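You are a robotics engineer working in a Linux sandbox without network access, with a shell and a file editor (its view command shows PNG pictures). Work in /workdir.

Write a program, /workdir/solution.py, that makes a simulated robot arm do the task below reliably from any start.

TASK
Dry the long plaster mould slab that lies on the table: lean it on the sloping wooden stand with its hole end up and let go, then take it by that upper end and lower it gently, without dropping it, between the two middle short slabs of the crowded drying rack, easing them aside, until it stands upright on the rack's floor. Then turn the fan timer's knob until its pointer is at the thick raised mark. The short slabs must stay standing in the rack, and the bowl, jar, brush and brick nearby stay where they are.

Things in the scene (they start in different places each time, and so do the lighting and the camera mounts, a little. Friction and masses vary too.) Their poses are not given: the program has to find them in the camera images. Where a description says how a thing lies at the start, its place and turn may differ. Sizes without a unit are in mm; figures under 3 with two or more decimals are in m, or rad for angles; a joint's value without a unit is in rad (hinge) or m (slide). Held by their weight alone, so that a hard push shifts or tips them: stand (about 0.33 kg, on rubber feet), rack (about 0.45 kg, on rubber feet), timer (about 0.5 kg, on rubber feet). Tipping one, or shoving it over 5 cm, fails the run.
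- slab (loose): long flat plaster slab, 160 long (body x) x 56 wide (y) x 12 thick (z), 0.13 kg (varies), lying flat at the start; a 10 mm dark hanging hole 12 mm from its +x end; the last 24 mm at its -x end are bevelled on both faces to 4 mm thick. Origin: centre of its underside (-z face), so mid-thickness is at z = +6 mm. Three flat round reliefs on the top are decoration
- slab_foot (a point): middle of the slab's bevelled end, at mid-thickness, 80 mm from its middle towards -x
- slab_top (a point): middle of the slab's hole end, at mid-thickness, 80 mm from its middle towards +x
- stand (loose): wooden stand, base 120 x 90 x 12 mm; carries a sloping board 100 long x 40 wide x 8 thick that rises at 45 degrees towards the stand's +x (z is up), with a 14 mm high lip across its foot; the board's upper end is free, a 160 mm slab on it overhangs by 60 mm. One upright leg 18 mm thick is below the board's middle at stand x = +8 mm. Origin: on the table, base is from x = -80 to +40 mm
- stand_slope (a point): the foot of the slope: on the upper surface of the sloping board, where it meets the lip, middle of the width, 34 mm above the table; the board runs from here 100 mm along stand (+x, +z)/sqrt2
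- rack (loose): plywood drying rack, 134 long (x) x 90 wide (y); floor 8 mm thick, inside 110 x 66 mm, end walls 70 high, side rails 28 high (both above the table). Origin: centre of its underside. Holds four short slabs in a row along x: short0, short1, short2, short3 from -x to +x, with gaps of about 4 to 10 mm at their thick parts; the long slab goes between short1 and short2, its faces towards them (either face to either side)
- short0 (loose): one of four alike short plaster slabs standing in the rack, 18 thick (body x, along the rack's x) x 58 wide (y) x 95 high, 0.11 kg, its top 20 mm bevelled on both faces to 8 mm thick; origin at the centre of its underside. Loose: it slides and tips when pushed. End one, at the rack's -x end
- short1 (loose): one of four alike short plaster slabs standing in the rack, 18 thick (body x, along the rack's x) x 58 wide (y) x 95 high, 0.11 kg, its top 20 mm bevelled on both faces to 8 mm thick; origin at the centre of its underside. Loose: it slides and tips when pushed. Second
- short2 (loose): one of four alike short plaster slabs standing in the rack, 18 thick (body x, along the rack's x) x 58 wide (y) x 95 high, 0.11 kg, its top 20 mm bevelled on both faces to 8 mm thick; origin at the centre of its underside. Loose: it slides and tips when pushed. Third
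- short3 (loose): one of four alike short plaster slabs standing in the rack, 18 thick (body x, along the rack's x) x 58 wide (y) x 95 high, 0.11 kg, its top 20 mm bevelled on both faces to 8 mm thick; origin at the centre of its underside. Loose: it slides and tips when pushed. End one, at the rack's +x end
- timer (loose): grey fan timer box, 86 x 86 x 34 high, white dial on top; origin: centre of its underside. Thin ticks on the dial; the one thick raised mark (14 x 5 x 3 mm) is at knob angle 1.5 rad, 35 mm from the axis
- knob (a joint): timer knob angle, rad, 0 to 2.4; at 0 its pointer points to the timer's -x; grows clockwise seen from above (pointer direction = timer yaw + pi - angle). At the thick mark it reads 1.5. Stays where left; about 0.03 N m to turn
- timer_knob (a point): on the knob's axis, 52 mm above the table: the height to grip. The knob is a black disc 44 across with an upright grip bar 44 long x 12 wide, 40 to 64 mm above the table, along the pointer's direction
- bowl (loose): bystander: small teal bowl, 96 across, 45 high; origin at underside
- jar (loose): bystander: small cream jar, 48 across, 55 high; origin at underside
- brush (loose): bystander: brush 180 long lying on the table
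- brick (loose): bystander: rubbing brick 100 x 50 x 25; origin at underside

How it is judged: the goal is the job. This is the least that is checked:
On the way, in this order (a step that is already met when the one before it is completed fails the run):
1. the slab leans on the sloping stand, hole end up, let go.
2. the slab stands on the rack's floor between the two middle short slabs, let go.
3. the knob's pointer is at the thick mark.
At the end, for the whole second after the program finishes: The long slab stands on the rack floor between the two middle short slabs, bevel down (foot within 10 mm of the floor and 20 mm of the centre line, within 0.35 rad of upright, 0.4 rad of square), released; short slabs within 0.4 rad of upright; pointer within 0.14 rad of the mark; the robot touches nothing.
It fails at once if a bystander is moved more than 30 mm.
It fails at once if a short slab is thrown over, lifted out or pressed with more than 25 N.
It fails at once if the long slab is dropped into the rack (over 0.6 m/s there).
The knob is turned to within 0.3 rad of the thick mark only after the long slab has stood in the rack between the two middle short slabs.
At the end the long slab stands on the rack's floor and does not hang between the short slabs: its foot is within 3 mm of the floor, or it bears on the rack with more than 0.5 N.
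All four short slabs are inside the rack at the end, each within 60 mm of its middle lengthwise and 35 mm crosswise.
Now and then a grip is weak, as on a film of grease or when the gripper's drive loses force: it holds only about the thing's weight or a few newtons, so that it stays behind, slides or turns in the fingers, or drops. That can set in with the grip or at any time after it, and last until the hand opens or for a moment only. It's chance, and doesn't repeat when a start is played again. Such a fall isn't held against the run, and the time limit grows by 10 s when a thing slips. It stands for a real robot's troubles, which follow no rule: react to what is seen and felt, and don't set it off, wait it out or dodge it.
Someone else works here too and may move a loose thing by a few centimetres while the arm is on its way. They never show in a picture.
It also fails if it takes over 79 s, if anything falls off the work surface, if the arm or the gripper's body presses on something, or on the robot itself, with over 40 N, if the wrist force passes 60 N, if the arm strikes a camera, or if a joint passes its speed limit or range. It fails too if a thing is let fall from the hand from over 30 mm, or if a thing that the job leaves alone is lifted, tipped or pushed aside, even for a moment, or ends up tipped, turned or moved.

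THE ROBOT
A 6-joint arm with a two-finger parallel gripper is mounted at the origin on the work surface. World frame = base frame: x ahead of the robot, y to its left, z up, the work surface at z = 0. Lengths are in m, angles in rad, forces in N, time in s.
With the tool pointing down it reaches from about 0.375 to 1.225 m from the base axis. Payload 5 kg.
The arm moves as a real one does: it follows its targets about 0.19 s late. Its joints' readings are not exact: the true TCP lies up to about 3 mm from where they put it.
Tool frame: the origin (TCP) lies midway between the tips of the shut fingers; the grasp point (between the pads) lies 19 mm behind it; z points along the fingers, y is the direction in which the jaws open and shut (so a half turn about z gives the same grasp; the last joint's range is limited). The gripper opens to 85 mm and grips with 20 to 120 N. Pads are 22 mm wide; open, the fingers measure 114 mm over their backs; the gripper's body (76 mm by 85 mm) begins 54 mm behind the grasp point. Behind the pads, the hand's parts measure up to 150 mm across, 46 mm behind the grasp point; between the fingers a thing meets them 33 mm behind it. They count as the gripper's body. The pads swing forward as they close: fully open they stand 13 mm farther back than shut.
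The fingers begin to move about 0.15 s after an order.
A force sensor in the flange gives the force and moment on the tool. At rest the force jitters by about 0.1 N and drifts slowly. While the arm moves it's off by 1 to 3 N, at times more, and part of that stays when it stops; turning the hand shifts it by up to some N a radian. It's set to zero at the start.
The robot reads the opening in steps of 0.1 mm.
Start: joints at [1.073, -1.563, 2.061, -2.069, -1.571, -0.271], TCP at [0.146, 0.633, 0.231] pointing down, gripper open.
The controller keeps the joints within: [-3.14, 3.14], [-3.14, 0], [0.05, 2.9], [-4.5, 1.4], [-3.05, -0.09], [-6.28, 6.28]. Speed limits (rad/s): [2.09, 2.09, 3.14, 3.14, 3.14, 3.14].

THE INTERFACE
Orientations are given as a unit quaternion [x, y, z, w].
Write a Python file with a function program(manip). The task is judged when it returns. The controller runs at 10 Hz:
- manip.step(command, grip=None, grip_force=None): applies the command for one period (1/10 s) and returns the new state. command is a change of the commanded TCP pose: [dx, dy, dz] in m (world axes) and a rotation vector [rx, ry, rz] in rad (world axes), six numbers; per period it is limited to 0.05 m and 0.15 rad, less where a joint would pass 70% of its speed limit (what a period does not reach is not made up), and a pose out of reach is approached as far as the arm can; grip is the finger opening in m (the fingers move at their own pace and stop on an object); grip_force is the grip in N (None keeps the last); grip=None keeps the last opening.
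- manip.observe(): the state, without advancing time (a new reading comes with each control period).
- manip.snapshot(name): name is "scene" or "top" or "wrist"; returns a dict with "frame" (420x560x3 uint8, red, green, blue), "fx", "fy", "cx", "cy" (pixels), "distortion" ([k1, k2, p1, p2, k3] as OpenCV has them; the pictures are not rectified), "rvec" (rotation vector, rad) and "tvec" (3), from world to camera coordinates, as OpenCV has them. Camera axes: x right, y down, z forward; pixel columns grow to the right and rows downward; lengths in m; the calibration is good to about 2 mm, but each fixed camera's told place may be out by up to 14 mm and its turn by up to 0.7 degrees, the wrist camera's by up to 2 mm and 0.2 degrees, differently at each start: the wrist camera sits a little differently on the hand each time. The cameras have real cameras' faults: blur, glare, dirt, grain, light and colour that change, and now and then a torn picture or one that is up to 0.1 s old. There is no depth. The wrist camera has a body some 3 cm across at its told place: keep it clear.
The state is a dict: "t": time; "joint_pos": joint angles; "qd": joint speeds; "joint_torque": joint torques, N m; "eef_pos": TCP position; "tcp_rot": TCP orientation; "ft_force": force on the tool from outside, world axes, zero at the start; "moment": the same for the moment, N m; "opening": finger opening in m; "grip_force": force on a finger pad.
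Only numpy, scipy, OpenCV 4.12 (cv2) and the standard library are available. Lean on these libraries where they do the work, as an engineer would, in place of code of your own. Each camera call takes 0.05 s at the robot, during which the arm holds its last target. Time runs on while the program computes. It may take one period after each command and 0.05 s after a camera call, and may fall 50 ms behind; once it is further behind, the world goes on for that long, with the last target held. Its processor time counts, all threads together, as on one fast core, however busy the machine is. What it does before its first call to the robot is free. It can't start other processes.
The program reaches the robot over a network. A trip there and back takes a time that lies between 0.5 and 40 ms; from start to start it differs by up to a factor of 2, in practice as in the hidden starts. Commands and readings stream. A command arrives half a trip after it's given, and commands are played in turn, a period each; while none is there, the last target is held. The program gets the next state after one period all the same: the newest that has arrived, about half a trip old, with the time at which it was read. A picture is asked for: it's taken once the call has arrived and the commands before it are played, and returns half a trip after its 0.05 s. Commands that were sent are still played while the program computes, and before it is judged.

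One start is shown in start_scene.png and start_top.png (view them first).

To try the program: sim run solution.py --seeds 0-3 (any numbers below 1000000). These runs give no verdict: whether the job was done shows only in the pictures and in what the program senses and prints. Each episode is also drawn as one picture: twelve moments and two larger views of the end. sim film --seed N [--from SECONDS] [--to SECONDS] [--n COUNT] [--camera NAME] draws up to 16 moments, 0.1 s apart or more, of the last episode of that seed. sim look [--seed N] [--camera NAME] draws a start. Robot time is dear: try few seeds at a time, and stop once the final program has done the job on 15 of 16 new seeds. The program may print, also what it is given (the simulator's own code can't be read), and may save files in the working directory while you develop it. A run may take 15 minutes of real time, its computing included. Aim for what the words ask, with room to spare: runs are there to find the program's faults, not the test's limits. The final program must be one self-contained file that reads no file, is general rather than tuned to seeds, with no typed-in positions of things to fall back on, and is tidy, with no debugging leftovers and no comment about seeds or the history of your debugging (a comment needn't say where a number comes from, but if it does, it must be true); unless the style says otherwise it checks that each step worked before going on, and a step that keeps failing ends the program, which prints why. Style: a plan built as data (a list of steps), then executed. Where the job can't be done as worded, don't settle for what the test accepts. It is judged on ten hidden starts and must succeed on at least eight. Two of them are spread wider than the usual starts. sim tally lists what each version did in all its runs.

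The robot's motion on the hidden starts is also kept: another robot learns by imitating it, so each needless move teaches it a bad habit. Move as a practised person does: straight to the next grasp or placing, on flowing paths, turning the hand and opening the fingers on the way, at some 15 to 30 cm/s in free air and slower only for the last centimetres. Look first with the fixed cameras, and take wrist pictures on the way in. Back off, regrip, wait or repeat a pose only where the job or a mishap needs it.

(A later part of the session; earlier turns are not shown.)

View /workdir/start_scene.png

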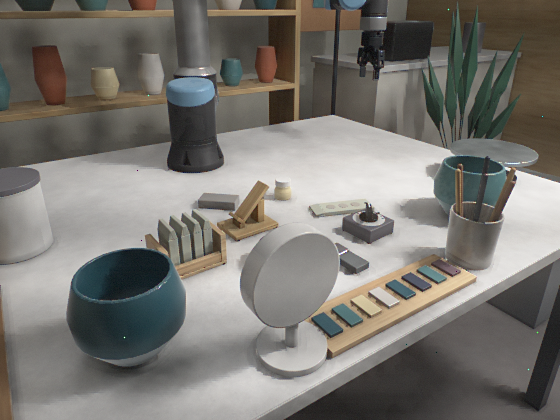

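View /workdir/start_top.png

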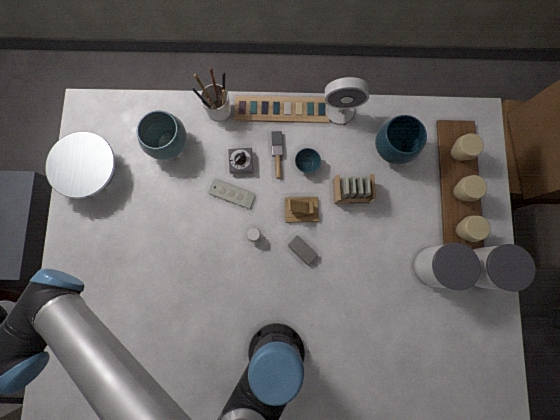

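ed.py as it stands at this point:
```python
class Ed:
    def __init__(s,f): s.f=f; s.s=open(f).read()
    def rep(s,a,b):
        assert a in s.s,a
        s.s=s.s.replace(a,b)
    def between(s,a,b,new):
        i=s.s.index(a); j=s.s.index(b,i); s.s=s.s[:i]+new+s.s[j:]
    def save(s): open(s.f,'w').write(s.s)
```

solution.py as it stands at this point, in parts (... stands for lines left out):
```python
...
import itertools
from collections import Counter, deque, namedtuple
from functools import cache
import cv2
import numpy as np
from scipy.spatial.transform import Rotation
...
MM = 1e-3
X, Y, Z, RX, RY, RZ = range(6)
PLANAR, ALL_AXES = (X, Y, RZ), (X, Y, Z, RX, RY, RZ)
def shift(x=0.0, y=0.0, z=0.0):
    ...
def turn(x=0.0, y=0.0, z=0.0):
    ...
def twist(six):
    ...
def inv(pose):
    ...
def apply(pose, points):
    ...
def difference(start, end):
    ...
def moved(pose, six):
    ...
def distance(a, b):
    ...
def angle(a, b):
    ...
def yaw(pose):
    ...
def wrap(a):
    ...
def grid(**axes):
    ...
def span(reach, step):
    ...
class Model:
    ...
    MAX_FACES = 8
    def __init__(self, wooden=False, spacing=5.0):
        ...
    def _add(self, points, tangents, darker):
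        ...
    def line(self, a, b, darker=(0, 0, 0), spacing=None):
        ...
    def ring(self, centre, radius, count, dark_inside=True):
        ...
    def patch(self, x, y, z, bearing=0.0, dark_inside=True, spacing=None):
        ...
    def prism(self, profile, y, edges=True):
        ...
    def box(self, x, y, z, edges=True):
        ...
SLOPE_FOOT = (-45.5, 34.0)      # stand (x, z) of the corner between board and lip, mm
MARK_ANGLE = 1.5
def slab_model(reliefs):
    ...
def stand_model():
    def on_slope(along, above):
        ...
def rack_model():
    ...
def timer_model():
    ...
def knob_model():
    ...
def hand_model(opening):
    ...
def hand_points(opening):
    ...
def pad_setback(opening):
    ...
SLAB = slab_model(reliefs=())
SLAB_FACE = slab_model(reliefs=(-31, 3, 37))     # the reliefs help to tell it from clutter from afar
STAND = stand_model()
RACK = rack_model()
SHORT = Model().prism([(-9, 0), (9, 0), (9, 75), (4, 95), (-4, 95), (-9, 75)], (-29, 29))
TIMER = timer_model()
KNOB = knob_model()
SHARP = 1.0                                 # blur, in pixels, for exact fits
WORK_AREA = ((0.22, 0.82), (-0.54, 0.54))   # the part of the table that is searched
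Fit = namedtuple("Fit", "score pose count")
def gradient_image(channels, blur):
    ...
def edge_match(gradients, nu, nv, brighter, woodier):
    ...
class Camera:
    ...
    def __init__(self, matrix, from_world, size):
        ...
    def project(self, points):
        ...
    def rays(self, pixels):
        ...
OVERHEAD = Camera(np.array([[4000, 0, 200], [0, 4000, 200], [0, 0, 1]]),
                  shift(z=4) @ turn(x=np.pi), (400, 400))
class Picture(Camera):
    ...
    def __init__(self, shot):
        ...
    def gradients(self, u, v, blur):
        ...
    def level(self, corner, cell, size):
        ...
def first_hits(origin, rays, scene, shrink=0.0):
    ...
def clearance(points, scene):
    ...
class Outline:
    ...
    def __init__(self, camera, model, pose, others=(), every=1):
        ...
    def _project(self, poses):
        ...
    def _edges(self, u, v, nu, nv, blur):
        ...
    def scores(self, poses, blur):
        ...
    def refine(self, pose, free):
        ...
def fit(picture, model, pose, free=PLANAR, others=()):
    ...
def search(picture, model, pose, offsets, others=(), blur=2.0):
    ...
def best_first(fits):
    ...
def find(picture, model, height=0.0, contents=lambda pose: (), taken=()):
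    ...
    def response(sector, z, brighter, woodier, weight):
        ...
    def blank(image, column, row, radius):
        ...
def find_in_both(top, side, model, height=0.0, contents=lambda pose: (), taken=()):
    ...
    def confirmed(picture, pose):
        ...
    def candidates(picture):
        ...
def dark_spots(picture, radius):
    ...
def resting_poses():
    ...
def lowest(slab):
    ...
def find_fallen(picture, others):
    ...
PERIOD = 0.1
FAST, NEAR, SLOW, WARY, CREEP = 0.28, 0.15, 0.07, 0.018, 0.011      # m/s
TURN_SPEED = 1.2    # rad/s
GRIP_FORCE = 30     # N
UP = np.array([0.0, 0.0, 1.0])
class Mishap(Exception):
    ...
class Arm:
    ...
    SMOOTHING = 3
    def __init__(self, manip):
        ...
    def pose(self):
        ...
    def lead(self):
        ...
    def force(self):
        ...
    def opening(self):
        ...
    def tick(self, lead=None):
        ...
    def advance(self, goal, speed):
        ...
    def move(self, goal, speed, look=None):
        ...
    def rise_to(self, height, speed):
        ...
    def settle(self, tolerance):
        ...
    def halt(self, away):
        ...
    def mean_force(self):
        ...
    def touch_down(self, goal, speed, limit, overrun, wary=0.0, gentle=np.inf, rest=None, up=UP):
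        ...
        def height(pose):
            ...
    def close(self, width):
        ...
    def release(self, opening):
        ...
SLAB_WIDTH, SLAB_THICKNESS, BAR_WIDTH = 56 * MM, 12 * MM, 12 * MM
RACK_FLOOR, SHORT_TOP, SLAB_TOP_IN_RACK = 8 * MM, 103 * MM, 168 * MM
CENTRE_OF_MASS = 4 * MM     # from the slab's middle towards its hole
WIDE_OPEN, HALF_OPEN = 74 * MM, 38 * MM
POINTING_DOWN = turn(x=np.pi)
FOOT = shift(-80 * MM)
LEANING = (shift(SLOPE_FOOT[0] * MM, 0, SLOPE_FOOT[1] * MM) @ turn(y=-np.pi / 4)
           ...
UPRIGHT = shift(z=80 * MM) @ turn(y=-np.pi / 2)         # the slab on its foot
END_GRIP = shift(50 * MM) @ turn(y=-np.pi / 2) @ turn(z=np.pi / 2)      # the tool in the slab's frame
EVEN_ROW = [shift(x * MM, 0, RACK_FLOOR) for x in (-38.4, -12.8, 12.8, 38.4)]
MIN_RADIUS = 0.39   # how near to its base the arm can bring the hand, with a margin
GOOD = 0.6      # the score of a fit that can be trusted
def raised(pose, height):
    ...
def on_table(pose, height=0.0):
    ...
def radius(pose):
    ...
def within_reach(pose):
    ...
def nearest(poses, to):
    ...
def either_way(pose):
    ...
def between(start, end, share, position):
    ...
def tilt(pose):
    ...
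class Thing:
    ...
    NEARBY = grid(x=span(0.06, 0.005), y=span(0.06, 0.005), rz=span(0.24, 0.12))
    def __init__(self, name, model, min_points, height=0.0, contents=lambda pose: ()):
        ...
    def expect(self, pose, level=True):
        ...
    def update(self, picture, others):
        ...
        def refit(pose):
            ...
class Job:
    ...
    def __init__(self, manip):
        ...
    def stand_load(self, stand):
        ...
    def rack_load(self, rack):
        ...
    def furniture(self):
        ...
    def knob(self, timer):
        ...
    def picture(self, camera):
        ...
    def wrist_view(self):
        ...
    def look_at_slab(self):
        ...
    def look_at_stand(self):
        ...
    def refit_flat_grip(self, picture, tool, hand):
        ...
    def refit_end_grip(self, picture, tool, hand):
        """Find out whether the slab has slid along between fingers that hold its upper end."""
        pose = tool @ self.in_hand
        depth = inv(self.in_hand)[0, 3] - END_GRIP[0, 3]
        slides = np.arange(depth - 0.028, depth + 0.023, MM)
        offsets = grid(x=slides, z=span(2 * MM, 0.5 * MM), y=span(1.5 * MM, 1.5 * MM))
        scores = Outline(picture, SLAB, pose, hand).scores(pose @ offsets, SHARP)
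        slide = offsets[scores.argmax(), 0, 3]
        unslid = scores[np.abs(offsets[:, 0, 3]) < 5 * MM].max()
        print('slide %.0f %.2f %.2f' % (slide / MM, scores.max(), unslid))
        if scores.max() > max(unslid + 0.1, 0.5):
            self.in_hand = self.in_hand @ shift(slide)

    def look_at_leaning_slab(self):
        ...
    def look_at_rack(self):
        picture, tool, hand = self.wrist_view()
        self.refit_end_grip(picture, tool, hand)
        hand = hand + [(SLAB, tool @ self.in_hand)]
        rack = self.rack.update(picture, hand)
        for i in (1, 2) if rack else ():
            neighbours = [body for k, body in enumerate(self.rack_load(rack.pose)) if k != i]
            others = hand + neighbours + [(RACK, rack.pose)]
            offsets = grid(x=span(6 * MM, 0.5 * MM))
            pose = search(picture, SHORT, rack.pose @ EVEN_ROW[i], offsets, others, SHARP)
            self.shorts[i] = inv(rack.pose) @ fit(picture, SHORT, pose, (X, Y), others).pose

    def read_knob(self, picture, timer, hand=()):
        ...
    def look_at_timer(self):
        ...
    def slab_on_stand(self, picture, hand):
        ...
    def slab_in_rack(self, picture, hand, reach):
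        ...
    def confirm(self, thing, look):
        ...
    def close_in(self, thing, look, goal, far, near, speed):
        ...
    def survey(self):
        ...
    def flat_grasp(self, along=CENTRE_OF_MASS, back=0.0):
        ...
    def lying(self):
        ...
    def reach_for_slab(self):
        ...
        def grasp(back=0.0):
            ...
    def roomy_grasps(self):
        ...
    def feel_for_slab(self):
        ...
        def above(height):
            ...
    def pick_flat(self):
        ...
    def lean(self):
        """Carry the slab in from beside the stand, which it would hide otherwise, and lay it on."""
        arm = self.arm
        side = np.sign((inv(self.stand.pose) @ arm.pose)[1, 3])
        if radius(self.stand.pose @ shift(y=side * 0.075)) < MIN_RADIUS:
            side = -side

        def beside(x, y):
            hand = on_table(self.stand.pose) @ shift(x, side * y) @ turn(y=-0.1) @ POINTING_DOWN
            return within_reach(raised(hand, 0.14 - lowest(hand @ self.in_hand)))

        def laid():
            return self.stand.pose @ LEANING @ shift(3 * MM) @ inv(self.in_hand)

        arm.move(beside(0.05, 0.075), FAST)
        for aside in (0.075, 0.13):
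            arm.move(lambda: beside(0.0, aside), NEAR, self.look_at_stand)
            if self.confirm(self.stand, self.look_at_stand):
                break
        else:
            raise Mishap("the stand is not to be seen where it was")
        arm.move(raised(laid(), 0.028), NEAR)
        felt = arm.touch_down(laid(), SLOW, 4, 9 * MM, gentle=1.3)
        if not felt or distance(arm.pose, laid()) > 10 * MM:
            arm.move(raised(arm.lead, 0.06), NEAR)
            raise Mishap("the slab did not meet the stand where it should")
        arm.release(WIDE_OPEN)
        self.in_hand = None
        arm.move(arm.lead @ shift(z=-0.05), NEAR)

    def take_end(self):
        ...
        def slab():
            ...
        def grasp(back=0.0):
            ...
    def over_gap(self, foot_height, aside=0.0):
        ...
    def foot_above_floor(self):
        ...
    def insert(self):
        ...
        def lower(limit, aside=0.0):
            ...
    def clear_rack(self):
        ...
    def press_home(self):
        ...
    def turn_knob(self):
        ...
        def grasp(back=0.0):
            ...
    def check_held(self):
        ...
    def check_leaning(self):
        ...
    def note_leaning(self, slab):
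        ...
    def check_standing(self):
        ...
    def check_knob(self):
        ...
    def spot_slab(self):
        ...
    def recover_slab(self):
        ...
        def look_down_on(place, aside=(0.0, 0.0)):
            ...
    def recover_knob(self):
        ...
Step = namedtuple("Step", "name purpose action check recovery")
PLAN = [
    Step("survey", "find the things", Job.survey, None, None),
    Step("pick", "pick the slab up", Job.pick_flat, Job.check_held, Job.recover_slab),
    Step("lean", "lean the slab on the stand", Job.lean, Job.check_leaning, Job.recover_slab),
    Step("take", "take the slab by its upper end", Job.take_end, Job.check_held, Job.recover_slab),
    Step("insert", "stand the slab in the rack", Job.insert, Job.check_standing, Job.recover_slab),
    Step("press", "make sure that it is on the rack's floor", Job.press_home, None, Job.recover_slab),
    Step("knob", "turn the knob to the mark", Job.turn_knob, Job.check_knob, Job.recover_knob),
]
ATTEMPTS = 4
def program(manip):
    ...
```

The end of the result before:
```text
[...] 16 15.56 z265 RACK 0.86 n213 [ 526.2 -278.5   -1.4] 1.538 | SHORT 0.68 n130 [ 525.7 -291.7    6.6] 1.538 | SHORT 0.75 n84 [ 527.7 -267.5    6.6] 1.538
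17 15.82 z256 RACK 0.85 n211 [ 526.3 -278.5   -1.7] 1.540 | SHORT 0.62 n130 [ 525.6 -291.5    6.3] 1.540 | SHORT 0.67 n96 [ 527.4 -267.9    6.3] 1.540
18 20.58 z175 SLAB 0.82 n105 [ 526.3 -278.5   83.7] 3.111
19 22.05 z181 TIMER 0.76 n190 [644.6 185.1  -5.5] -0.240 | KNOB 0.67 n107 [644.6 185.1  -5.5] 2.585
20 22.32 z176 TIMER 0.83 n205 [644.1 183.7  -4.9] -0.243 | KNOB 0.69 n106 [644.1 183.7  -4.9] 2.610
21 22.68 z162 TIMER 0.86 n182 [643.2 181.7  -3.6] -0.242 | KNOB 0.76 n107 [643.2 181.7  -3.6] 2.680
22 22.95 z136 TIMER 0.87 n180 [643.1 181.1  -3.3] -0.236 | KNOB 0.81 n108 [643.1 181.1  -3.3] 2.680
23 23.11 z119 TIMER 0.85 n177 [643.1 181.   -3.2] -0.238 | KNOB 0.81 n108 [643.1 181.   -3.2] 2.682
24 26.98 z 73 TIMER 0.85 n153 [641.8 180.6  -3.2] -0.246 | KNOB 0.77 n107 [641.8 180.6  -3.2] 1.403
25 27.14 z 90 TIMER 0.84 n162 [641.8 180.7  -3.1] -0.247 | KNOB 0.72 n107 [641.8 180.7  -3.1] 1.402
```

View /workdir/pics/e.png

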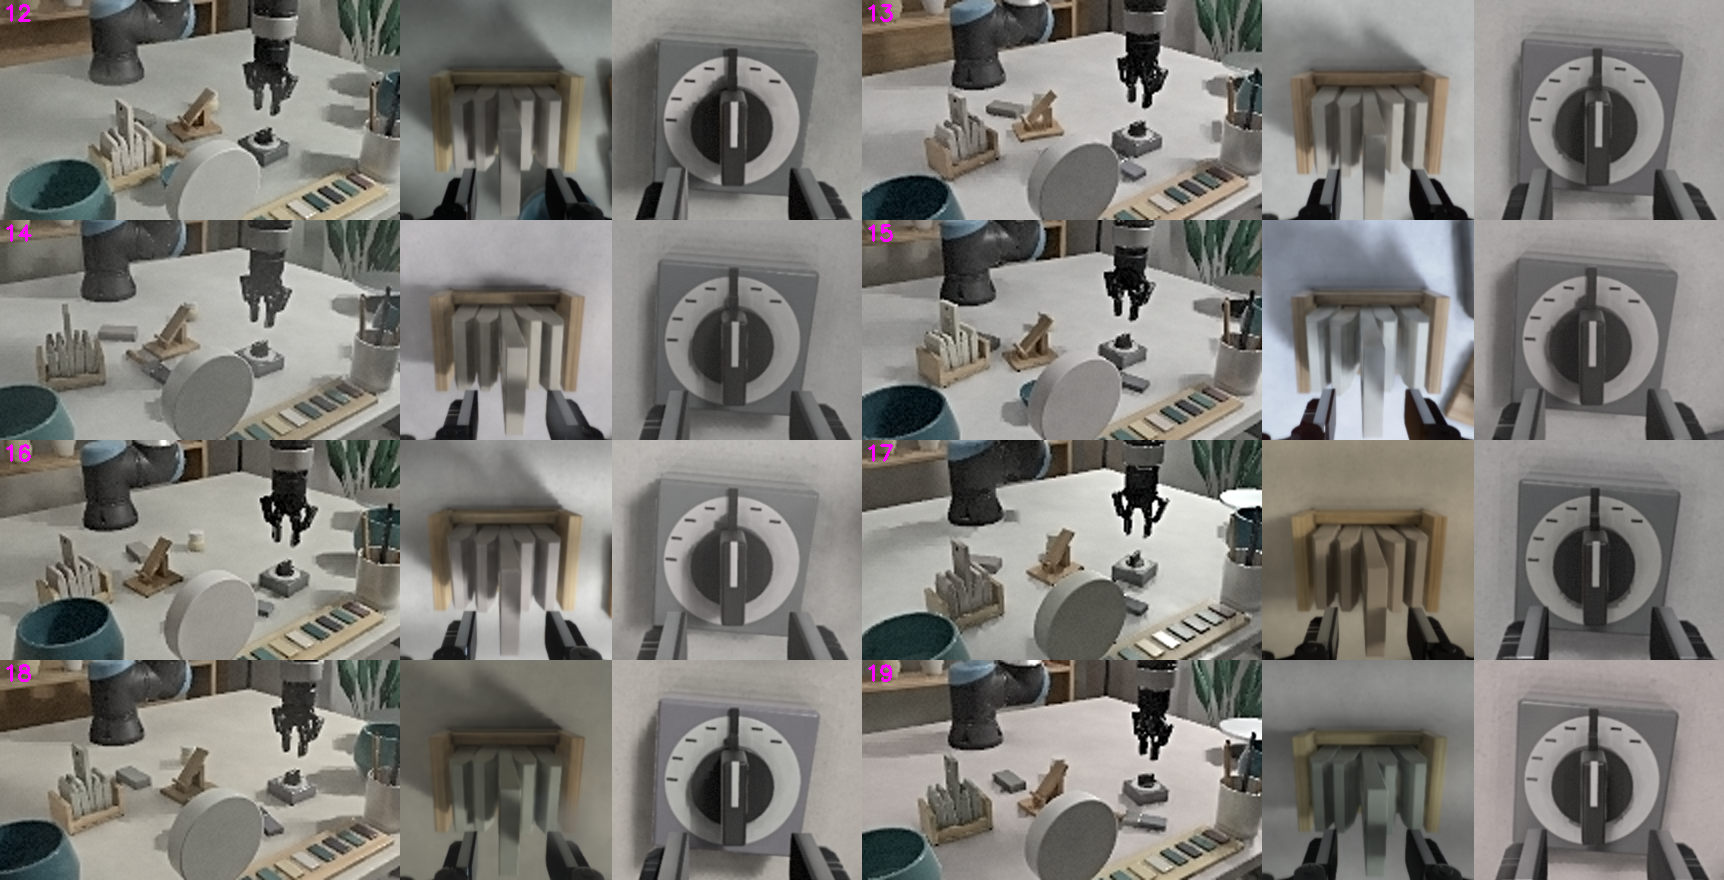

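```bash
cd /workdir && python3 - <<'E'
from ed import *
import re
e=Ed('task.py')
e.s=re.sub(r"\n *print\('(flat|slide|touch|spot)[^\n]*","",e.s)
e.rep("np.arange(depth - 0.028, depth + 0.023, MM)","np.arange(depth - 28 * MM, depth + 4 * MM, MM)")
e.rep("has slid along between","has slid down between")
e.rep('''            self.shorts[i] = inv(rack.pose) @ fit(picture, SHORT, pose, (X, Y), others).pose
''','''            found = fit(picture, SHORT, pose, (X, Y), others)
            if found.score > 0.4:
                self.shorts[i] = inv(rack.pose) @ found.pose
''')
e.rep("shift(x, side * y) @ turn(y=-0.1)","shift(x, side * y - self.mount[1, 3]) @ turn(y=-0.1)")
e.rep("radius(self.stand.pose @ shift(y=side * 0.075))","radius(self.stand.pose @ shift(y=side * 0.085))")
e.s=e.s.replace("beside(0.05, 0.075)","beside(0.05, 0.076)").replace("in (0.075, 0.13)","in (0.076, 0.12)")
e.save()
E
cat vision.py task.py > solution.py; cat -n solution.py | sed -n '1,215p;490,1200p'; awk 'length>110{print FILENAME": "FNR}' vision.py task.py
```

```text
     1	"""Lean the long slab on the stand, stand it in the drying rack, then set the fan timer.
     2	
     3	Things are found by fitting edge models to the pictures: first to the fixed cameras', then to wrist
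     4	pictures taken on the way in. Poses are 4x4 matrices in the world frame; lengths are in m.
     5	"""
     6	import itertools
     7	from collections import Counter, deque, namedtuple
     8	from functools import cache
     9	
    10	import cv2
    11	import numpy as np
    12	from scipy.spatial.transform import Rotation
    13	
    14	cv2.setNumThreads(1)
    15	
    16	MM = 1e-3
    17	X, Y, Z, RX, RY, RZ = range(6)
    18	PLANAR, ALL_AXES = (X, Y, RZ), (X, Y, Z, RX, RY, RZ)
    19	
    20	
    21	# ---------------------------------------------------------------------------------------- poses
    22	
    23	def shift(x=0.0, y=0.0, z=0.0):
    24	    pose = np.eye(4)
    25	    pose[:3, 3] = x, y, z
    26	    return pose
    27	
    28	
    29	def turn(x=0.0, y=0.0, z=0.0):
    30	    pose = np.eye(4)
    31	    pose[:3, :3] = cv2.Rodrigues(np.array([x, y, z], float))[0]
    32	    return pose
    33	
    34	
    35	def twist(six):
    36	    return shift(*six[:3]) @ turn(*six[3:])
    37	
    38	
    39	def inv(pose):
    40	    return np.linalg.inv(pose)
    41	
    42	
    43	def apply(pose, points):
    44	    return points @ pose[:3, :3].T + pose[:3, 3]
    45	
    46	
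    47	def difference(start, end):
    48	    """Translation and rotation vector, in world axes, that lead from one pose to another."""
    49	    rotation = Rotation.from_matrix(end[:3, :3] @ start[:3, :3].T)
    50	    return np.r_[end[:3, 3] - start[:3, 3], rotation.as_rotvec()]
    51	
    52	
    53	def moved(pose, six):
    54	    """A pose after a translation and a rotation about its own origin, both in world axes."""
    55	    result = turn(*six[3:]) @ pose
    56	    result[:3, 3] = pose[:3, 3] + six[:3]
    57	    return result
    58	
    59	
    60	def distance(a, b):
    61	    return np.linalg.norm(a[:3, 3] - b[:3, 3])
    62	
    63	
    64	def angle(a, b):
    65	    return np.linalg.norm(difference(a, b)[3:])
    66	
    67	
    68	def yaw(pose):
    69	    return np.arctan2(pose[1, 0], pose[0, 0])
    70	
    71	
    72	def wrap(a):
    73	    return (a + np.pi) % (2 * np.pi) - np.pi
    74	
    75	
    76	def grid(**axes):
    77	    """All combinations of offsets along x, y, z and turns rx, ry, rz, as a stack of poses."""
    78	    values = [axes.get(name, [0.0]) for name in ("x", "y", "z", "rx", "ry", "rz")]
    79	    six = np.stack(np.meshgrid(*values), -1).reshape(-1, 6)
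    80	    poses = np.tile(np.eye(4), (len(six), 1, 1))
    81	    poses[:, :3, :3] = Rotation.from_rotvec(six[:, 3:]).as_matrix()
    82	    poses[:, :3, 3] = six[:, :3]
    83	    return poses
    84	
    85	
    86	def span(reach, step):
    87	    count = int(round(reach / step))
    88	    return np.arange(-count, count + 1) * step
    89	
    90	
    91	# --------------------------------------------------------------------------------------- models
    92	
    93	class Model:
    94	    """A rigid thing as convex solids, which hide what is behind them, and points on its edges.
    95	
    96	    Dimensions are given in mm. A point on a painted outline also knows which side is the darker.
    97	    """
    98	    MAX_FACES = 8
    99	
   100	    def __init__(self, wooden=False, spacing=5.0):
   101	        self.wooden = wooden
   102	        self.spacing = spacing
   103	        self.solids = np.zeros((0, self.MAX_FACES, 4))
   104	        self.points, self.tangents, self.darker = np.zeros((3, 0, 3))
   105	
   106	    def _add(self, points, tangents, darker):
   107	        self.points = np.vstack([self.points, points * MM])
   108	        self.tangents = np.vstack([self.tangents, np.broadcast_to(tangents, points.shape)])
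   109	        self.darker = np.vstack([self.darker, np.broadcast_to(darker, points.shape)])
   110	        return self
   111	
   112	    def line(self, a, b, darker=(0, 0, 0), spacing=None):
   113	        a, b = np.array([a, b], float)
   114	        length = np.linalg.norm(b - a)
   115	        count = max(1, round(length / (spacing or self.spacing)))
   116	        share = (np.arange(count)[:, None] + 0.5) / count
   117	        return self._add(a + share * (b - a), (b - a) / length, darker)
   118	
   119	    def ring(self, centre, radius, count, dark_inside=True):
   120	        a = np.linspace(0, 2 * np.pi, count, endpoint=False)
   121	        out = np.c_[np.cos(a), np.sin(a), 0 * a]
   122	        return self._add(centre + radius * out, np.cross((0, 0, 1), out),
   123	                         -out if dark_inside else out)
   124	
   125	    def patch(self, x, y, z, bearing=0.0, dark_inside=True, spacing=None):
   126	        """A level rectangle's outline, turned by `bearing` about the z axis."""
   127	        corners = apply(turn(z=bearing), np.array(
   128	            [(x[0], y[0], z), (x[1], y[0], z), (x[1], y[1], z), (x[0], y[1], z)], float))
   129	        for a, b in zip(corners, np.roll(corners, -1, 0)):
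   130	            inward = np.cross((0, 0, 1), b - a) / np.linalg.norm(b - a)
   131	            self.line(a, b, inward if dark_inside else -inward, spacing)
   132	        return self
   133	
   134	    def prism(self, profile, y, edges=True):
   135	        """A convex (x, z) polygon, listed anticlockwise, extruded over a range of y."""
   136	        profile = np.array(profile, float)
   137	        faces = [(0, -1, 0, y[0] * MM), (0, 1, 0, -y[1] * MM)]
   138	        for a, b in zip(profile, np.roll(profile, -1, 0)):
   139	            out = np.array([b[1] - a[1], a[0] - b[0]]) / np.linalg.norm(b - a)
   140	            faces.append((out[0], 0, out[1], -out @ a * MM))
   141	            if edges:
   142	                self.line((a[0], y[0], a[1]), (a[0], y[1], a[1]))
   143	                for side in y:
   144	                    self.line((a[0], side, a[1]), (b[0], side, b[1]))
   145	        faces += faces[:1] * (self.MAX_FACES - len(faces))
   146	        self.solids = np.concatenate([self.solids, [faces]])
   147	        return self
   148	
   149	    def box(self, x, y, z, edges=True):
   150	        return self.prism([(x[0], z[0]), (x[1], z[0]), (x[1], z[1]), (x[0], z[1])], y, edges)
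   151	
   152	
   153	SLOPE_FOOT = (-45.5, 34.0)      # stand (x, z) of the corner between board and lip, mm
   154	MARK_ANGLE = 1.5
   155	
   156	
   157	def slab_model(reliefs):
   158	    """The long slab, with its origin in the middle, at mid-thickness."""
   159	    model = Model(spacing=6).prism(
   160	        [(-80, -2), (-56, -6), (80, -6), (80, 6), (-56, 6), (-80, 2)], (-28, 28))
   161	    for y in (-28, 28):
   162	        model.line((80, y, -5), (80, y, 5), spacing=1.25)
   163	    model.ring((68, 0, 6.3), 5, 24)
   164	    for x in reliefs:
   165	        model.ring((x, 0, 6.6), 13, 14)
   166	    return model
   167	
   168	
   169	def stand_model():
   170	    def on_slope(along, above):
   171	        return [np.add(SLOPE_FOOT, np.array([along[i] - above[j], along[i] + above[j]]) / 2 ** 0.5)
   172	                for i, j in ((0, 0), (1, 0), (1, 1), (0, 1))]
   173	
   174	    model = Model(wooden=True).box((-80, 40), (-45, 45), (0, 12))
   175	    model.prism(on_slope((0, 100), (-8, 0)), (-20, 20))
   176	    model.prism(on_slope((-6, 0), (-8, 14)), (-22, 22))
   177	    return model.box((-1, 17), (-18, 18), (12, 76))
   178	
   179	
   180	def rack_model():
   181	    model = Model(wooden=True, spacing=6).box((-55, 55), (-33, 33), (0, 8), edges=False)
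   182	    for x in ((-67, -55), (55, 67)):
   183	        model.box(x, (-45, 45), (0, 70))
   184	    for y in ((-45, -33), (33, 45)):
   185	        model.box((-55, 55), y, (0, 28))
   186	    return model
   187	
   188	
   189	def timer_model():
   190	    model = Model().box((-43, 43), (-43, 43), (0, 34))
   191	    model.ring((0, 0, 35), 37.7, 40, dark_inside=False)
   192	    model.ring((0, 0, 40), 22, 24)
   193	    return model.patch((28, 42), (-2.5, 2.5), 38, np.pi - MARK_ANGLE, spacing=2)
   194	
   195	
   196	def knob_model():
   197	    """The grip bar with its white line and pointer, which point along +x."""
   198	    model = Model(spacing=4).box((-22, 22), (-6, 6), (40, 64))
   199	    model.patch((-2, 20), (-1.7, 1.7), 64.5, dark_inside=False, spacing=1.5)
   200	    return model.patch((22, 30), (-2.5, 2.5), 40, spacing=2)
   201	
   202	
   203	def hand_model(opening):
   204	    """What of the gripper gets in the wrist camera's way, in the tool frame."""
   205	    half, tips = opening / MM / 2, 1 - pad_setback(opening) / MM
   206	    model = Model().box((-18, 18), (-45, 45), (-140, -83), edges=False)
   207	    for side in (-1, 1):
   208	        model.box((-9, 9), sorted((side * (half - 1), side * (half + 14))), (-60, tips), False)
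   209	        model.box((-14, 14), sorted((side * (half / 2 + 3), side * 70)), (-100, tips - 47), False)
   210	    return model
   211	
   212	
   213	def hand_points(opening):
   214	    """Points on the outside of the open hand and its camera, in the tool frame."""
   215	    half, tips = opening / MM / 2, -pad_setback(opening) / MM
   490	    """The fit that the two fixed cameras support best, allowing for their disagreement."""
   491	    disagreement = grid(x=span(0.036, 0.006), y=span(0.036, 0.006))
   492	
   493	    def confirmed(picture, pose):
   494	        pose = search(picture, model, pose, disagreement, contents(pose))
   495	        return fit(picture, model, pose, PLANAR, contents(pose))
   496	
   497	    def candidates(picture):
   498	        return find(picture, model, height, contents, taken=taken)[:3]
   499	
   500	    pairs = [(found, confirmed(side, found.pose)) for found in candidates(top)]
   501	    if pairs[0][0].score < 0.62:
   502	        pairs += [(confirmed(top, found.pose), found) for found in candidates(side)]
   503	    return best_first(Fit(np.cbrt(above.score ** 3 + beside.score ** 3),
   504	                          (above if above.score > 0.4 else beside).pose, above.count)
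   505	                      for above, beside in pairs)[0]
   506	
   507	
   508	def dark_spots(picture, radius):
   509	    """The pixels that are darker than a whole circle around them, the most distinct first."""
   510	    light = cv2.GaussianBlur(picture.channels[..., 0], (0, 0), radius / 3)
   511	    reach = round(1.8 * radius)
   512	    circle = cv2.circle(np.zeros((2 * reach + 1,) * 2, np.uint8), (reach, reach), reach, 1)
   513	    contrast = cv2.erode(light, circle) - light
   514	    rows, columns = np.nonzero((contrast > 0.1) & (contrast == cv2.dilate(contrast, np.ones_like(circle))))
   515	    best = np.argsort(-contrast[rows, columns])
   516	    return np.c_[columns[best], rows[best]]
   517	
   518	
   519	@cache
   520	def resting_poses():
   521	    """Ways in which a fallen slab may rest, as poses that have the hole's mouth on the z axis."""
   522	    poses = []
   523	    for pitch, roll, base in [*itertools.product(span(0.9, 0.15), (-0.3, 0, 0.3), (0.0,)),
   524	                              (0, 0, 0.015), (0, 0, 0.03), (0, 0, 0.103)]:
   525	        pose = turn(y=pitch) @ turn(x=roll) @ shift(-68 * MM, 0, -6 * MM)
   526	        poses.append(grid(rz=np.arange(0, 2 * np.pi, 0.06)) @ shift(z=base - lowest(pose)) @ pose)
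   527	    return np.concatenate(poses)
   528	
   529	
   530	def lowest(slab):
   531	    return apply(slab, SLAB.points)[:, 2].min()
   532	
   533	
   534	def find_fallen(picture, others):
   535	    """Fits, best first, for a slab that rests level or propped up, found by way of its hole."""
   536	    poses = resting_poses()
   537	    hole_heights = (poses @ (68 * MM, 0, 6 * MM, 1))[:, 2]
   538	    radius = 5 * MM * picture.focal_length / (picture.centre[2] - 0.02)
   539	    rim = Outline(OVERHEAD, SLAB, np.eye(4), every=2)
   540	    rim.camera = picture
   541	    rays = picture.rays(dark_spots(picture, radius))
   542	    beyond_hand = first_hits(picture.centre, rays, others)[0] > 0.17
   543	    fits = []
   544	    for ray in rays[beyond_hand][:8]:
   545	        placed = poses.copy()
   546	        placed[:, :2, 3] += picture.centre[:2] + np.outer(hole_heights - picture.centre[2], ray[:2] / ray[2])
   547	        scores = rim.scores(placed, 2.0)
   548	        level = (poses[:, 2, 2] > 0.999) & (poses[:, 2, 3] < 0.01)
   549	        for kind, free, handicap in ((level, PLANAR, 0.0), (~level, ALL_AXES, 0.06)):
   550	            found = Fit(0, placed[kind][scores[kind].argmax()], 0)
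   551	            for _ in range(3):
   552	                found = fit(picture, SLAB, found.pose, free, others)
   553	            if clearance(apply(found.pose, SLAB.points), others) < -3 * MM:
   554	                handicap += 0.1
   555	            if found.count > 80 and lowest(found.pose) > -4 * MM:
   556	                fits.append(found._replace(score=found.score - handicap))
   557	    return best_first(fits)
   558	
   559	
   560	# --------------------------------------------------------------------------------------- motion
   561	
   562	PERIOD = 0.1
   563	FAST, NEAR, SLOW, WARY, CREEP = 0.28, 0.15, 0.07, 0.018, 0.011      # m/s
   564	TURN_SPEED = 1.2    # rad/s
   565	GRIP_FORCE = 30     # N
   566	UP = np.array([0.0, 0.0, 1.0])
   567	
   568	
   569	class Mishap(Exception):
   570	    """A step did not go as planned."""
   571	
   572	
   573	class Arm:
   574	    """Flowing motion: a lead pose runs along straight legs and the command is its running mean."""
   575	    SMOOTHING = 3
   576	
   577	    def __init__(self, manip):
   578	        self.manip = manip
   579	        self.state = manip.observe()
   580	        self.commanded = self.pose
   581	        self.trail = deque([self.pose] * self.SMOOTHING, self.SMOOTHING)
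   582	        self.forces = deque([self.force], 4)
   583	        self.grip = None
   584	        self.holding = None             # the width of what the fingers hold
   585	        self.last_held = self.pose      # where they last held it
   586	
   587	    @property
   588	    def pose(self):
   589	        pose = shift(*self.state["eef_pos"])
   590	        pose[:3, :3] = Rotation.from_quat(self.state["tcp_rot"]).as_matrix()
   591	        return pose
   592	
   593	    @property
   594	    def lead(self):
   595	        return self.trail[-1]
   596	
   597	    @property
   598	    def force(self):
   599	        return np.array(self.state["ft_force"])
   600	
   601	    @property
   602	    def opening(self):
   603	        return self.state["opening"]
   604	
   605	    def tick(self, lead=None):
   606	        """One control period. Raises a mishap if the fingers shut on what they were holding."""
   607	        self.trail.append(self.lead if lead is None else lead)
   608	        command = np.mean([difference(self.commanded, pose) for pose in self.trail], axis=0)
   609	        command /= max(1, np.linalg.norm(command[:3]) / 0.049, np.linalg.norm(command[3:]) / 0.148)
< truncated lines 336-644 >
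...   # Only the mark tells the box's four sides apart.
   919	            quarters = found.pose @ grid(rz=np.arange(4) * np.pi / 2)
   920	            timer = best_first(fit(picture, TIMER, pose, (RZ,), hand) for pose in quarters)[0].pose
   921	            self.timer.pose = on_table(self.timer.pose, self.timer.pose[2, 3]) @ turn(z=yaw(timer) - yaw(found.pose))
   922	            self.read_knob(picture, timer, hand)
   923	
   924	    def slab_on_stand(self, picture, hand):
   925	        """The best fit of the slab as leaning on the stand."""
   926	        stand = self.stand.pose
   927	        others = hand + [(STAND, stand)]
   928	        offsets = grid(x=span(0.012, 0.003), y=span(0.018, 0.003), rz=span(0.2, 0.05))
   929	        pose = search(picture, SLAB, stand @ LEANING, offsets, others, 3.0)
   930	        return fit(picture, SLAB, pose, (X, Y, Z, RZ), others)
   931	
   932	    def slab_in_rack(self, picture, hand, reach):
   933	        """The best fit of the slab as standing in the gap, its foot up to `reach` above the floor."""
   934	        pose = self.rack.pose @ self.in_rack
   935	        others = hand + [(RACK, self.rack.pose)] + self.rack_load(self.rack.pose)
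   936	        offsets = FOOT @ grid(x=np.arange(0, reach, 0.003), y=span(0.004, 0.002), z=span(0.002, 0.002),
   937	                              ry=span(0.12, 0.015)) @ inv(FOOT)
   938	        pose = search(picture, SLAB, pose, offsets, others)
   939	        return fit(picture, SLAB, pose, (X, Y, Z, RY), others)
   940	
   941	    def confirm(self, thing, look):
   942	        """Look, and again if need be, until two pictures agree on where a thing is."""
   943	        for _ in range(5):
   944	            look()
   945	            if thing.steady:
   946	                return True
   947	            self.arm.tick()
   948	        return False
   949	
   950	    def close_in(self, thing, look, goal, far, near, speed):
   951	        """Go from `goal(far)` to `goal(near)`, following the thing in wrist pictures."""
   952	        for _ in range(3):
   953	            self.arm.move(lambda: goal(near), speed, look)
   954	            if not self.confirm(thing, look):
   955	                raise Mishap(f"the {thing.name} is not to be seen where it was")
   956	            if distance(self.arm.lead, goal(near)) < 8 * MM:
   957	                return
   958	            self.arm.move(goal((far + near) / 2), NEAR)
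   959	        raise Mishap(f"the {thing.name} does not keep still")
   960	
   961	    # Actions
   962	
   963	    def survey(self):
   964	        top, side = self.picture("top"), self.picture("scene")
   965	        taken = []
   966	        for thing in (self.timer, self.stand, self.rack, self.slab):
   967	            model = SLAB_FACE if thing is self.slab else thing.model
   968	            contents = self.rack_load if thing is self.rack else lambda pose: ()
   969	            found = find_in_both(top, side, model, thing.height, contents, taken)
   970	            if found.score < GOOD:
   971	                raise Mishap(f"the fixed cameras do not show the {thing.name}")
   972	            thing.expect(found.pose)
   973	            taken.append(found.pose)
   974	        self.read_knob(top, self.timer.pose)
   975	
   976	    def flat_grasp(self, along=CENTRE_OF_MASS, back=0.0):
   977	        """The hand's pose that holds the lying slab across, the finger tips 4 mm from its underside."""
   978	        return self.lying() @ shift(along, 0, back - 2 * MM - pad_setback(SLAB_WIDTH)) @ POINTING_DOWN
   979	
   980	    def lying(self):
   981	        return on_table(self.slab.pose, 6 * MM) if self.slab.level else self.slab.pose
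   982	
   983	    def reach_for_slab(self):
   984	        arm = self.arm
   985	
   986	        def grasp(back=0.0):
   987	            return self.flat_grasp(back=back)
   988	
   989	        if distance(arm.lead, grasp()) > 0.14:
   990	            arm.move(lambda: grasp(0.11), FAST, self.look_at_slab)
   991	        if not self.slab.seen and not self.confirm(self.slab, self.look_at_slab):
   992	            raise Mishap("the slab is not to be seen where it was")
   993	        self.close_in(self.slab, self.look_at_slab, grasp, 0.11, 0.035, NEAR)
   994	        arm.move(grasp(0.018), NEAR)
   995	        arm.move(grasp(), SLOW)
   996	        arm.settle(3 * MM)
   997	
   998	    def roomy_grasps(self):
   999	        """Ways to grip a fallen slab that keep the hand off the known things, the plainest first."""
  1000	        furniture = self.furniture()
  1001	        way_in = np.vstack([hand_points(WIDE_OPEN) - (0, 0, back) for back in np.arange(0, 0.07, 0.01)])
  1002	        grasps = []
  1003	        for along, pitch, roll in itertools.product(np.arange(-0.05, 0.071, 0.015), span(0.6, 0.3), span(0.15, 0.15)):
  1004	            grasp = self.flat_grasp(along, 4 * MM * abs(pitch) + 10 * MM * abs(roll)) @ turn(x=roll, y=pitch)
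  1005	            points = apply(grasp, way_in)
  1006	            room = clearance(points, furniture)
  1007	            if room > MM:
  1008	                effort = 10 * abs(along - CENTRE_OF_MASS) + abs(pitch) + 3 * abs(roll) + tilt(grasp @ POINTING_DOWN)
  1009	                grasps.append((effort - 100 * min(room, 8 * MM), grasp))
  1010	        return [grasp for _, grasp in sorted(grasps, key=lambda entry: entry[0])]
  1011	
  1012	    def feel_for_slab(self):
  1013	        """Reach for a slab that has fallen among other things, where the hand finds room."""
  1014	        arm = self.arm
  1015	
  1016	        def above(height):
  1017	            return shift(z=height) @ on_table(self.slab.pose, self.slab.pose[2, 3]) @ POINTING_DOWN
  1018	
  1019	        arm.move(above(0.13), FAST)
  1020	        if self.spot_slab() != "pick":
  1021	            raise Mishap("the slab is not to be seen where it was")
  1022	        blocked = []
  1023	        for grasp in self.roomy_grasps():
  1024	            if len(blocked) < 2 and all(distance(grasp, other) > 0.035 for other in blocked):
  1025	                arm.move(grasp @ shift(z=-0.11), NEAR)
  1026	                arm.move(grasp @ shift(z=-0.065), NEAR)
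  1027	                arm.settle(4 * MM)
  1028	                arm.touch_down(grasp, 1.4 * WARY, 3, 0.0, up=-grasp[:3, 2])
  1029	                if distance(arm.pose, grasp) < 4 * MM:
  1030	                    return
  1031	                blocked.append(grasp)
  1032	                arm.move(grasp @ shift(z=-0.11), NEAR)
  1033	        raise Mishap("there is no room for the fingers beside the slab")
  1034	
  1035	    def pick_flat(self):
  1036	        """Grip the lying slab across its width and lift it."""
  1037	        arm = self.arm
  1038	        arm.grip = WIDE_OPEN
  1039	        self.in_rack = None
  1040	        if self.fallen:
  1041	            self.feel_for_slab()
  1042	        else:
  1043	            self.reach_for_slab()
  1044	        arm.close(SLAB_WIDTH)
  1045	        self.in_hand = inv(arm.pose) @ self.lying()
  1046	        arm.move(arm.lead @ shift(z=-0.05 if self.fallen else -0.015), NEAR)
  1047	        arm.move(raised(arm.lead, 0.1 if self.fallen else 0.075), FAST)
  1048	
  1049	    def lean(self):
  1050	        """Carry the slab in from beside the stand, which it would hide otherwise, and lay it on."""
  1051	        arm = self.arm
  1052	        side = np.sign((inv(self.stand.pose) @ arm.pose)[1, 3])
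  1053	        if radius(self.stand.pose @ shift(y=side * 0.085)) < MIN_RADIUS:
  1054	            side = -side
  1055	
  1056	        def beside(x, y):
  1057	            hand = on_table(self.stand.pose) @ shift(x, side * y - self.mount[1, 3]) @ turn(y=-0.1) @ POINTING_DOWN
  1058	            return within_reach(raised(hand, 0.14 - lowest(hand @ self.in_hand)))
  1059	
  1060	        def laid():
  1061	            return self.stand.pose @ LEANING @ shift(3 * MM) @ inv(self.in_hand)
  1062	
  1063	        arm.move(beside(0.05, 0.076), FAST)
  1064	        for aside in (0.076, 0.12):
  1065	            arm.move(lambda: beside(0.0, aside), NEAR, self.look_at_stand)
  1066	            if self.confirm(self.stand, self.look_at_stand):
  1067	                break
  1068	        else:
  1069	            raise Mishap("the stand is not to be seen where it was")
  1070	        arm.move(raised(laid(), 0.028), NEAR)
  1071	        felt = arm.touch_down(laid(), SLOW, 4, 9 * MM, gentle=1.3)
  1072	        if not felt or distance(arm.pose, laid()) > 10 * MM:
  1073	            arm.move(raised(arm.lead, 0.06), NEAR)
  1074	            raise Mishap("the slab did not meet the stand where it should")
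  1075	        arm.release(WIDE_OPEN)
  1076	        self.in_hand = None
  1077	        arm.move(arm.lead @ shift(z=-0.05), NEAR)
  1078	
  1079	    def take_end(self):
  1080	        """Swing the hand round to the slab's upper end, grip it by its faces and lift it off."""
  1081	        arm = self.arm
  1082	
  1083	        def slab():
  1084	            return self.stand.pose @ self.on_stand
  1085	
  1086	        def grasp(back=0.0):
  1087	            return slab() @ shift(back) @ grip
  1088	
  1089	        grip = min(either_way(END_GRIP), key=lambda g: radius(slab() @ g @ self.mount))
  1090	        arm.grip = HALF_OPEN
  1091	        if angle(arm.lead, grasp()) > 0.5:
  1092	            arm.move(between(arm.lead, grasp(), 0.65, slab() @ shift(0.11, 0, 0.05)), FAST)
  1093	        arm.move(grasp(0.07), NEAR)
  1094	        self.close_in(self.stand, self.look_at_leaning_slab, grasp, 0.07, 0.04, SLOW)
  1095	        arm.move(grasp(), SLOW)
  1096	        arm.settle(3 * MM)
  1097	        arm.close(SLAB_THICKNESS)
  1098	        self.in_hand, self.on_stand, self.in_rack = inv(grip), None, None
  1099	        arm.move(raised(arm.lead @ shift(z=-0.03), 0.01), NEAR)
  1100	        arm.move(raised(arm.lead, 0.07), FAST)
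  1101	
  1102	    def over_gap(self, foot_height, aside=0.0):
  1103	        """The hand's pose that holds the slab upright, its foot at a height in line with the gap."""
  1104	        gap = (self.shorts[1][0, 3] + self.shorts[2][0, 3]) / 2
  1105	        feet = either_way(self.rack.pose @ shift(gap, aside, foot_height))
  1106	        return nearest([foot @ UPRIGHT @ inv(self.in_hand) for foot in feet], self.arm.lead)
  1107	
  1108	    def foot_above_floor(self):
  1109	        return self.arm.pose[2, 3] - self.over_gap(RACK_FLOOR)[2, 3]
  1110	
  1111	    def insert(self):
  1112	        """Lower the slab, foot first, between the middle short slabs and let it go."""
  1113	        arm = self.arm
  1114	        high, low = SHORT_TOP + 0.045, SHORT_TOP + 0.015
  1115	        self.in_rack = inv(self.rack.pose) @ self.over_gap(RACK_FLOOR) @ self.in_hand
  1116	        self.seated = False
  1117	        arm.move(self.over_gap(high), FAST)
  1118	        self.close_in(self.rack, self.look_at_rack, self.over_gap, high, low, SLOW)
  1119	        self.in_rack = inv(self.rack.pose) @ self.over_gap(RACK_FLOOR) @ self.in_hand
  1120	        arm.move(self.over_gap(SHORT_TOP + 0.006), SLOW / 2)
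  1121	        rest = arm.mean_force()
  1122	
  1123	        def lower(limit, aside=0.0):
  1124	            goal = self.over_gap(RACK_FLOOR, aside)
  1125	            return arm.touch_down(goal, SLOW, limit, 26 * MM, wary=28 * MM, rest=rest)
  1126	
  1127	        felt = lower(6)
  1128	        if self.foot_above_floor() > 8 * MM:
  1129	            self.refit_end_grip(*self.wrist_view())
  1130	        for aside in (3.5 * MM, -3.5 * MM):
  1131	            if self.foot_above_floor() > 14 * MM:       # it may have met a side rail
  1132	                arm.move(raised(arm.lead, 5 * MM), WARY)
  1133	                felt = lower(10, aside)
  1134	        self.seated = felt and self.foot_above_floor() < 8 * MM
  1135	        arm.release(HALF_OPEN)
  1136	        self.in_hand = None
  1137	        self.clear_rack()
  1138	
  1139	    def clear_rack(self):
  1140	        self.arm.rise_to(SLAB_TOP_IN_RACK + 0.04, NEAR)
  1141	
  1142	    def press_home(self):
  1143	        """If the slab slid in the fingers or out of them, push it to the floor with their shut tips."""
  1144	        if self.seated:
  1145	            return
  1146	        arm = self.arm
  1147	        top = self.rack.pose @ self.in_rack @ shift(80 * MM)
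  1148	        seated = nearest(either_way(on_table(self.rack.pose) @ turn(z=np.pi / 2) @ POINTING_DOWN), arm.lead)
  1149	        seated[:3, 3] = *top[:2, 3], self.rack.pose[2, 3] + SLAB_TOP_IN_RACK
  1150	        arm.grip = 0.0
  1151	        arm.move(raised(seated, top[2, 3] + 0.025 - seated[2, 3]), NEAR)
  1152	        arm.settle(4 * MM)
  1153	        felt = arm.touch_down(seated, 2 * WARY, 8, 8 * MM, wary=25 * MM)
  1154	        height = arm.pose[2, 3] - seated[2, 3]
  1155	        self.in_rack = shift(z=seated[2, 3] - top[2, 3]) @ self.in_rack
  1156	        arm.move(raised(arm.lead, 0.01), SLOW)
  1157	        arm.grip = HALF_OPEN
  1158	        self.clear_rack()
  1159	        if not felt or height > 5 * MM:
  1160	            raise Mishap("the slab's upper end is not felt at the right height")
  1161	
  1162	    def turn_knob(self):
  1163	        """Grip the knob's bar and turn it to the mark."""
  1164	        arm = self.arm
  1165	
  1166	        def grasp(back=0.0):
  1167	            bar = self.knob(on_table(self.timer.pose)) @ shift(z=46 * MM + back)
  1168	            return nearest(either_way(bar @ POINTING_DOWN), arm.lead)
  1169	
  1170	        arm.grip = HALF_OPEN
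  1171	        if distance(arm.lead, grasp()) > 0.12:
  1172	            arm.move(lambda: grasp(0.12), FAST, self.look_at_timer)
  1173	        self.close_in(self.timer, self.look_at_timer, grasp, 0.12, 0.04, NEAR)
  1174	        arm.move(grasp(), SLOW)
  1175	        arm.settle(3 * MM)
  1176	        arm.close(BAR_WIDTH)
  1177	        arm.move(arm.lead @ turn(z=MARK_ANGLE - self.knob_angle), SLOW)
  1178	        arm.settle(2 * MM)
  1179	        arm.release(HALF_OPEN)
  1180	        self.knob_angle = MARK_ANGLE
  1181	        arm.move(raised(arm.lead, 0.06), NEAR)
  1182	
  1183	    # Checks
  1184	
  1185	    def check_held(self):
  1186	        if not self.arm.holding:
  1187	            raise Mishap("the slab is not in the fingers")
  1188	
  1189	    def check_leaning(self):
  1190	        for _ in range(3):
  1191	            picture, _, hand = self.wrist_view()
  1192	            found = self.slab_on_stand(picture, hand)
  1193	            if found.score > GOOD:
  1194	                return self.note_leaning(found.pose)
  1195	            self.arm.tick()
  1196	        raise Mishap("the slab is not seen on the stand")
  1197	
  1198	    def note_leaning(self, slab):
  1199	        """Board and lip fix how high a leaning slab is; the picture gives the rest."""
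  1200	        offset = inv(self.stand.pose @ LEANING) @ slab
task.py: 362
task.py: 444
task.py: 449
task.py: 498
```

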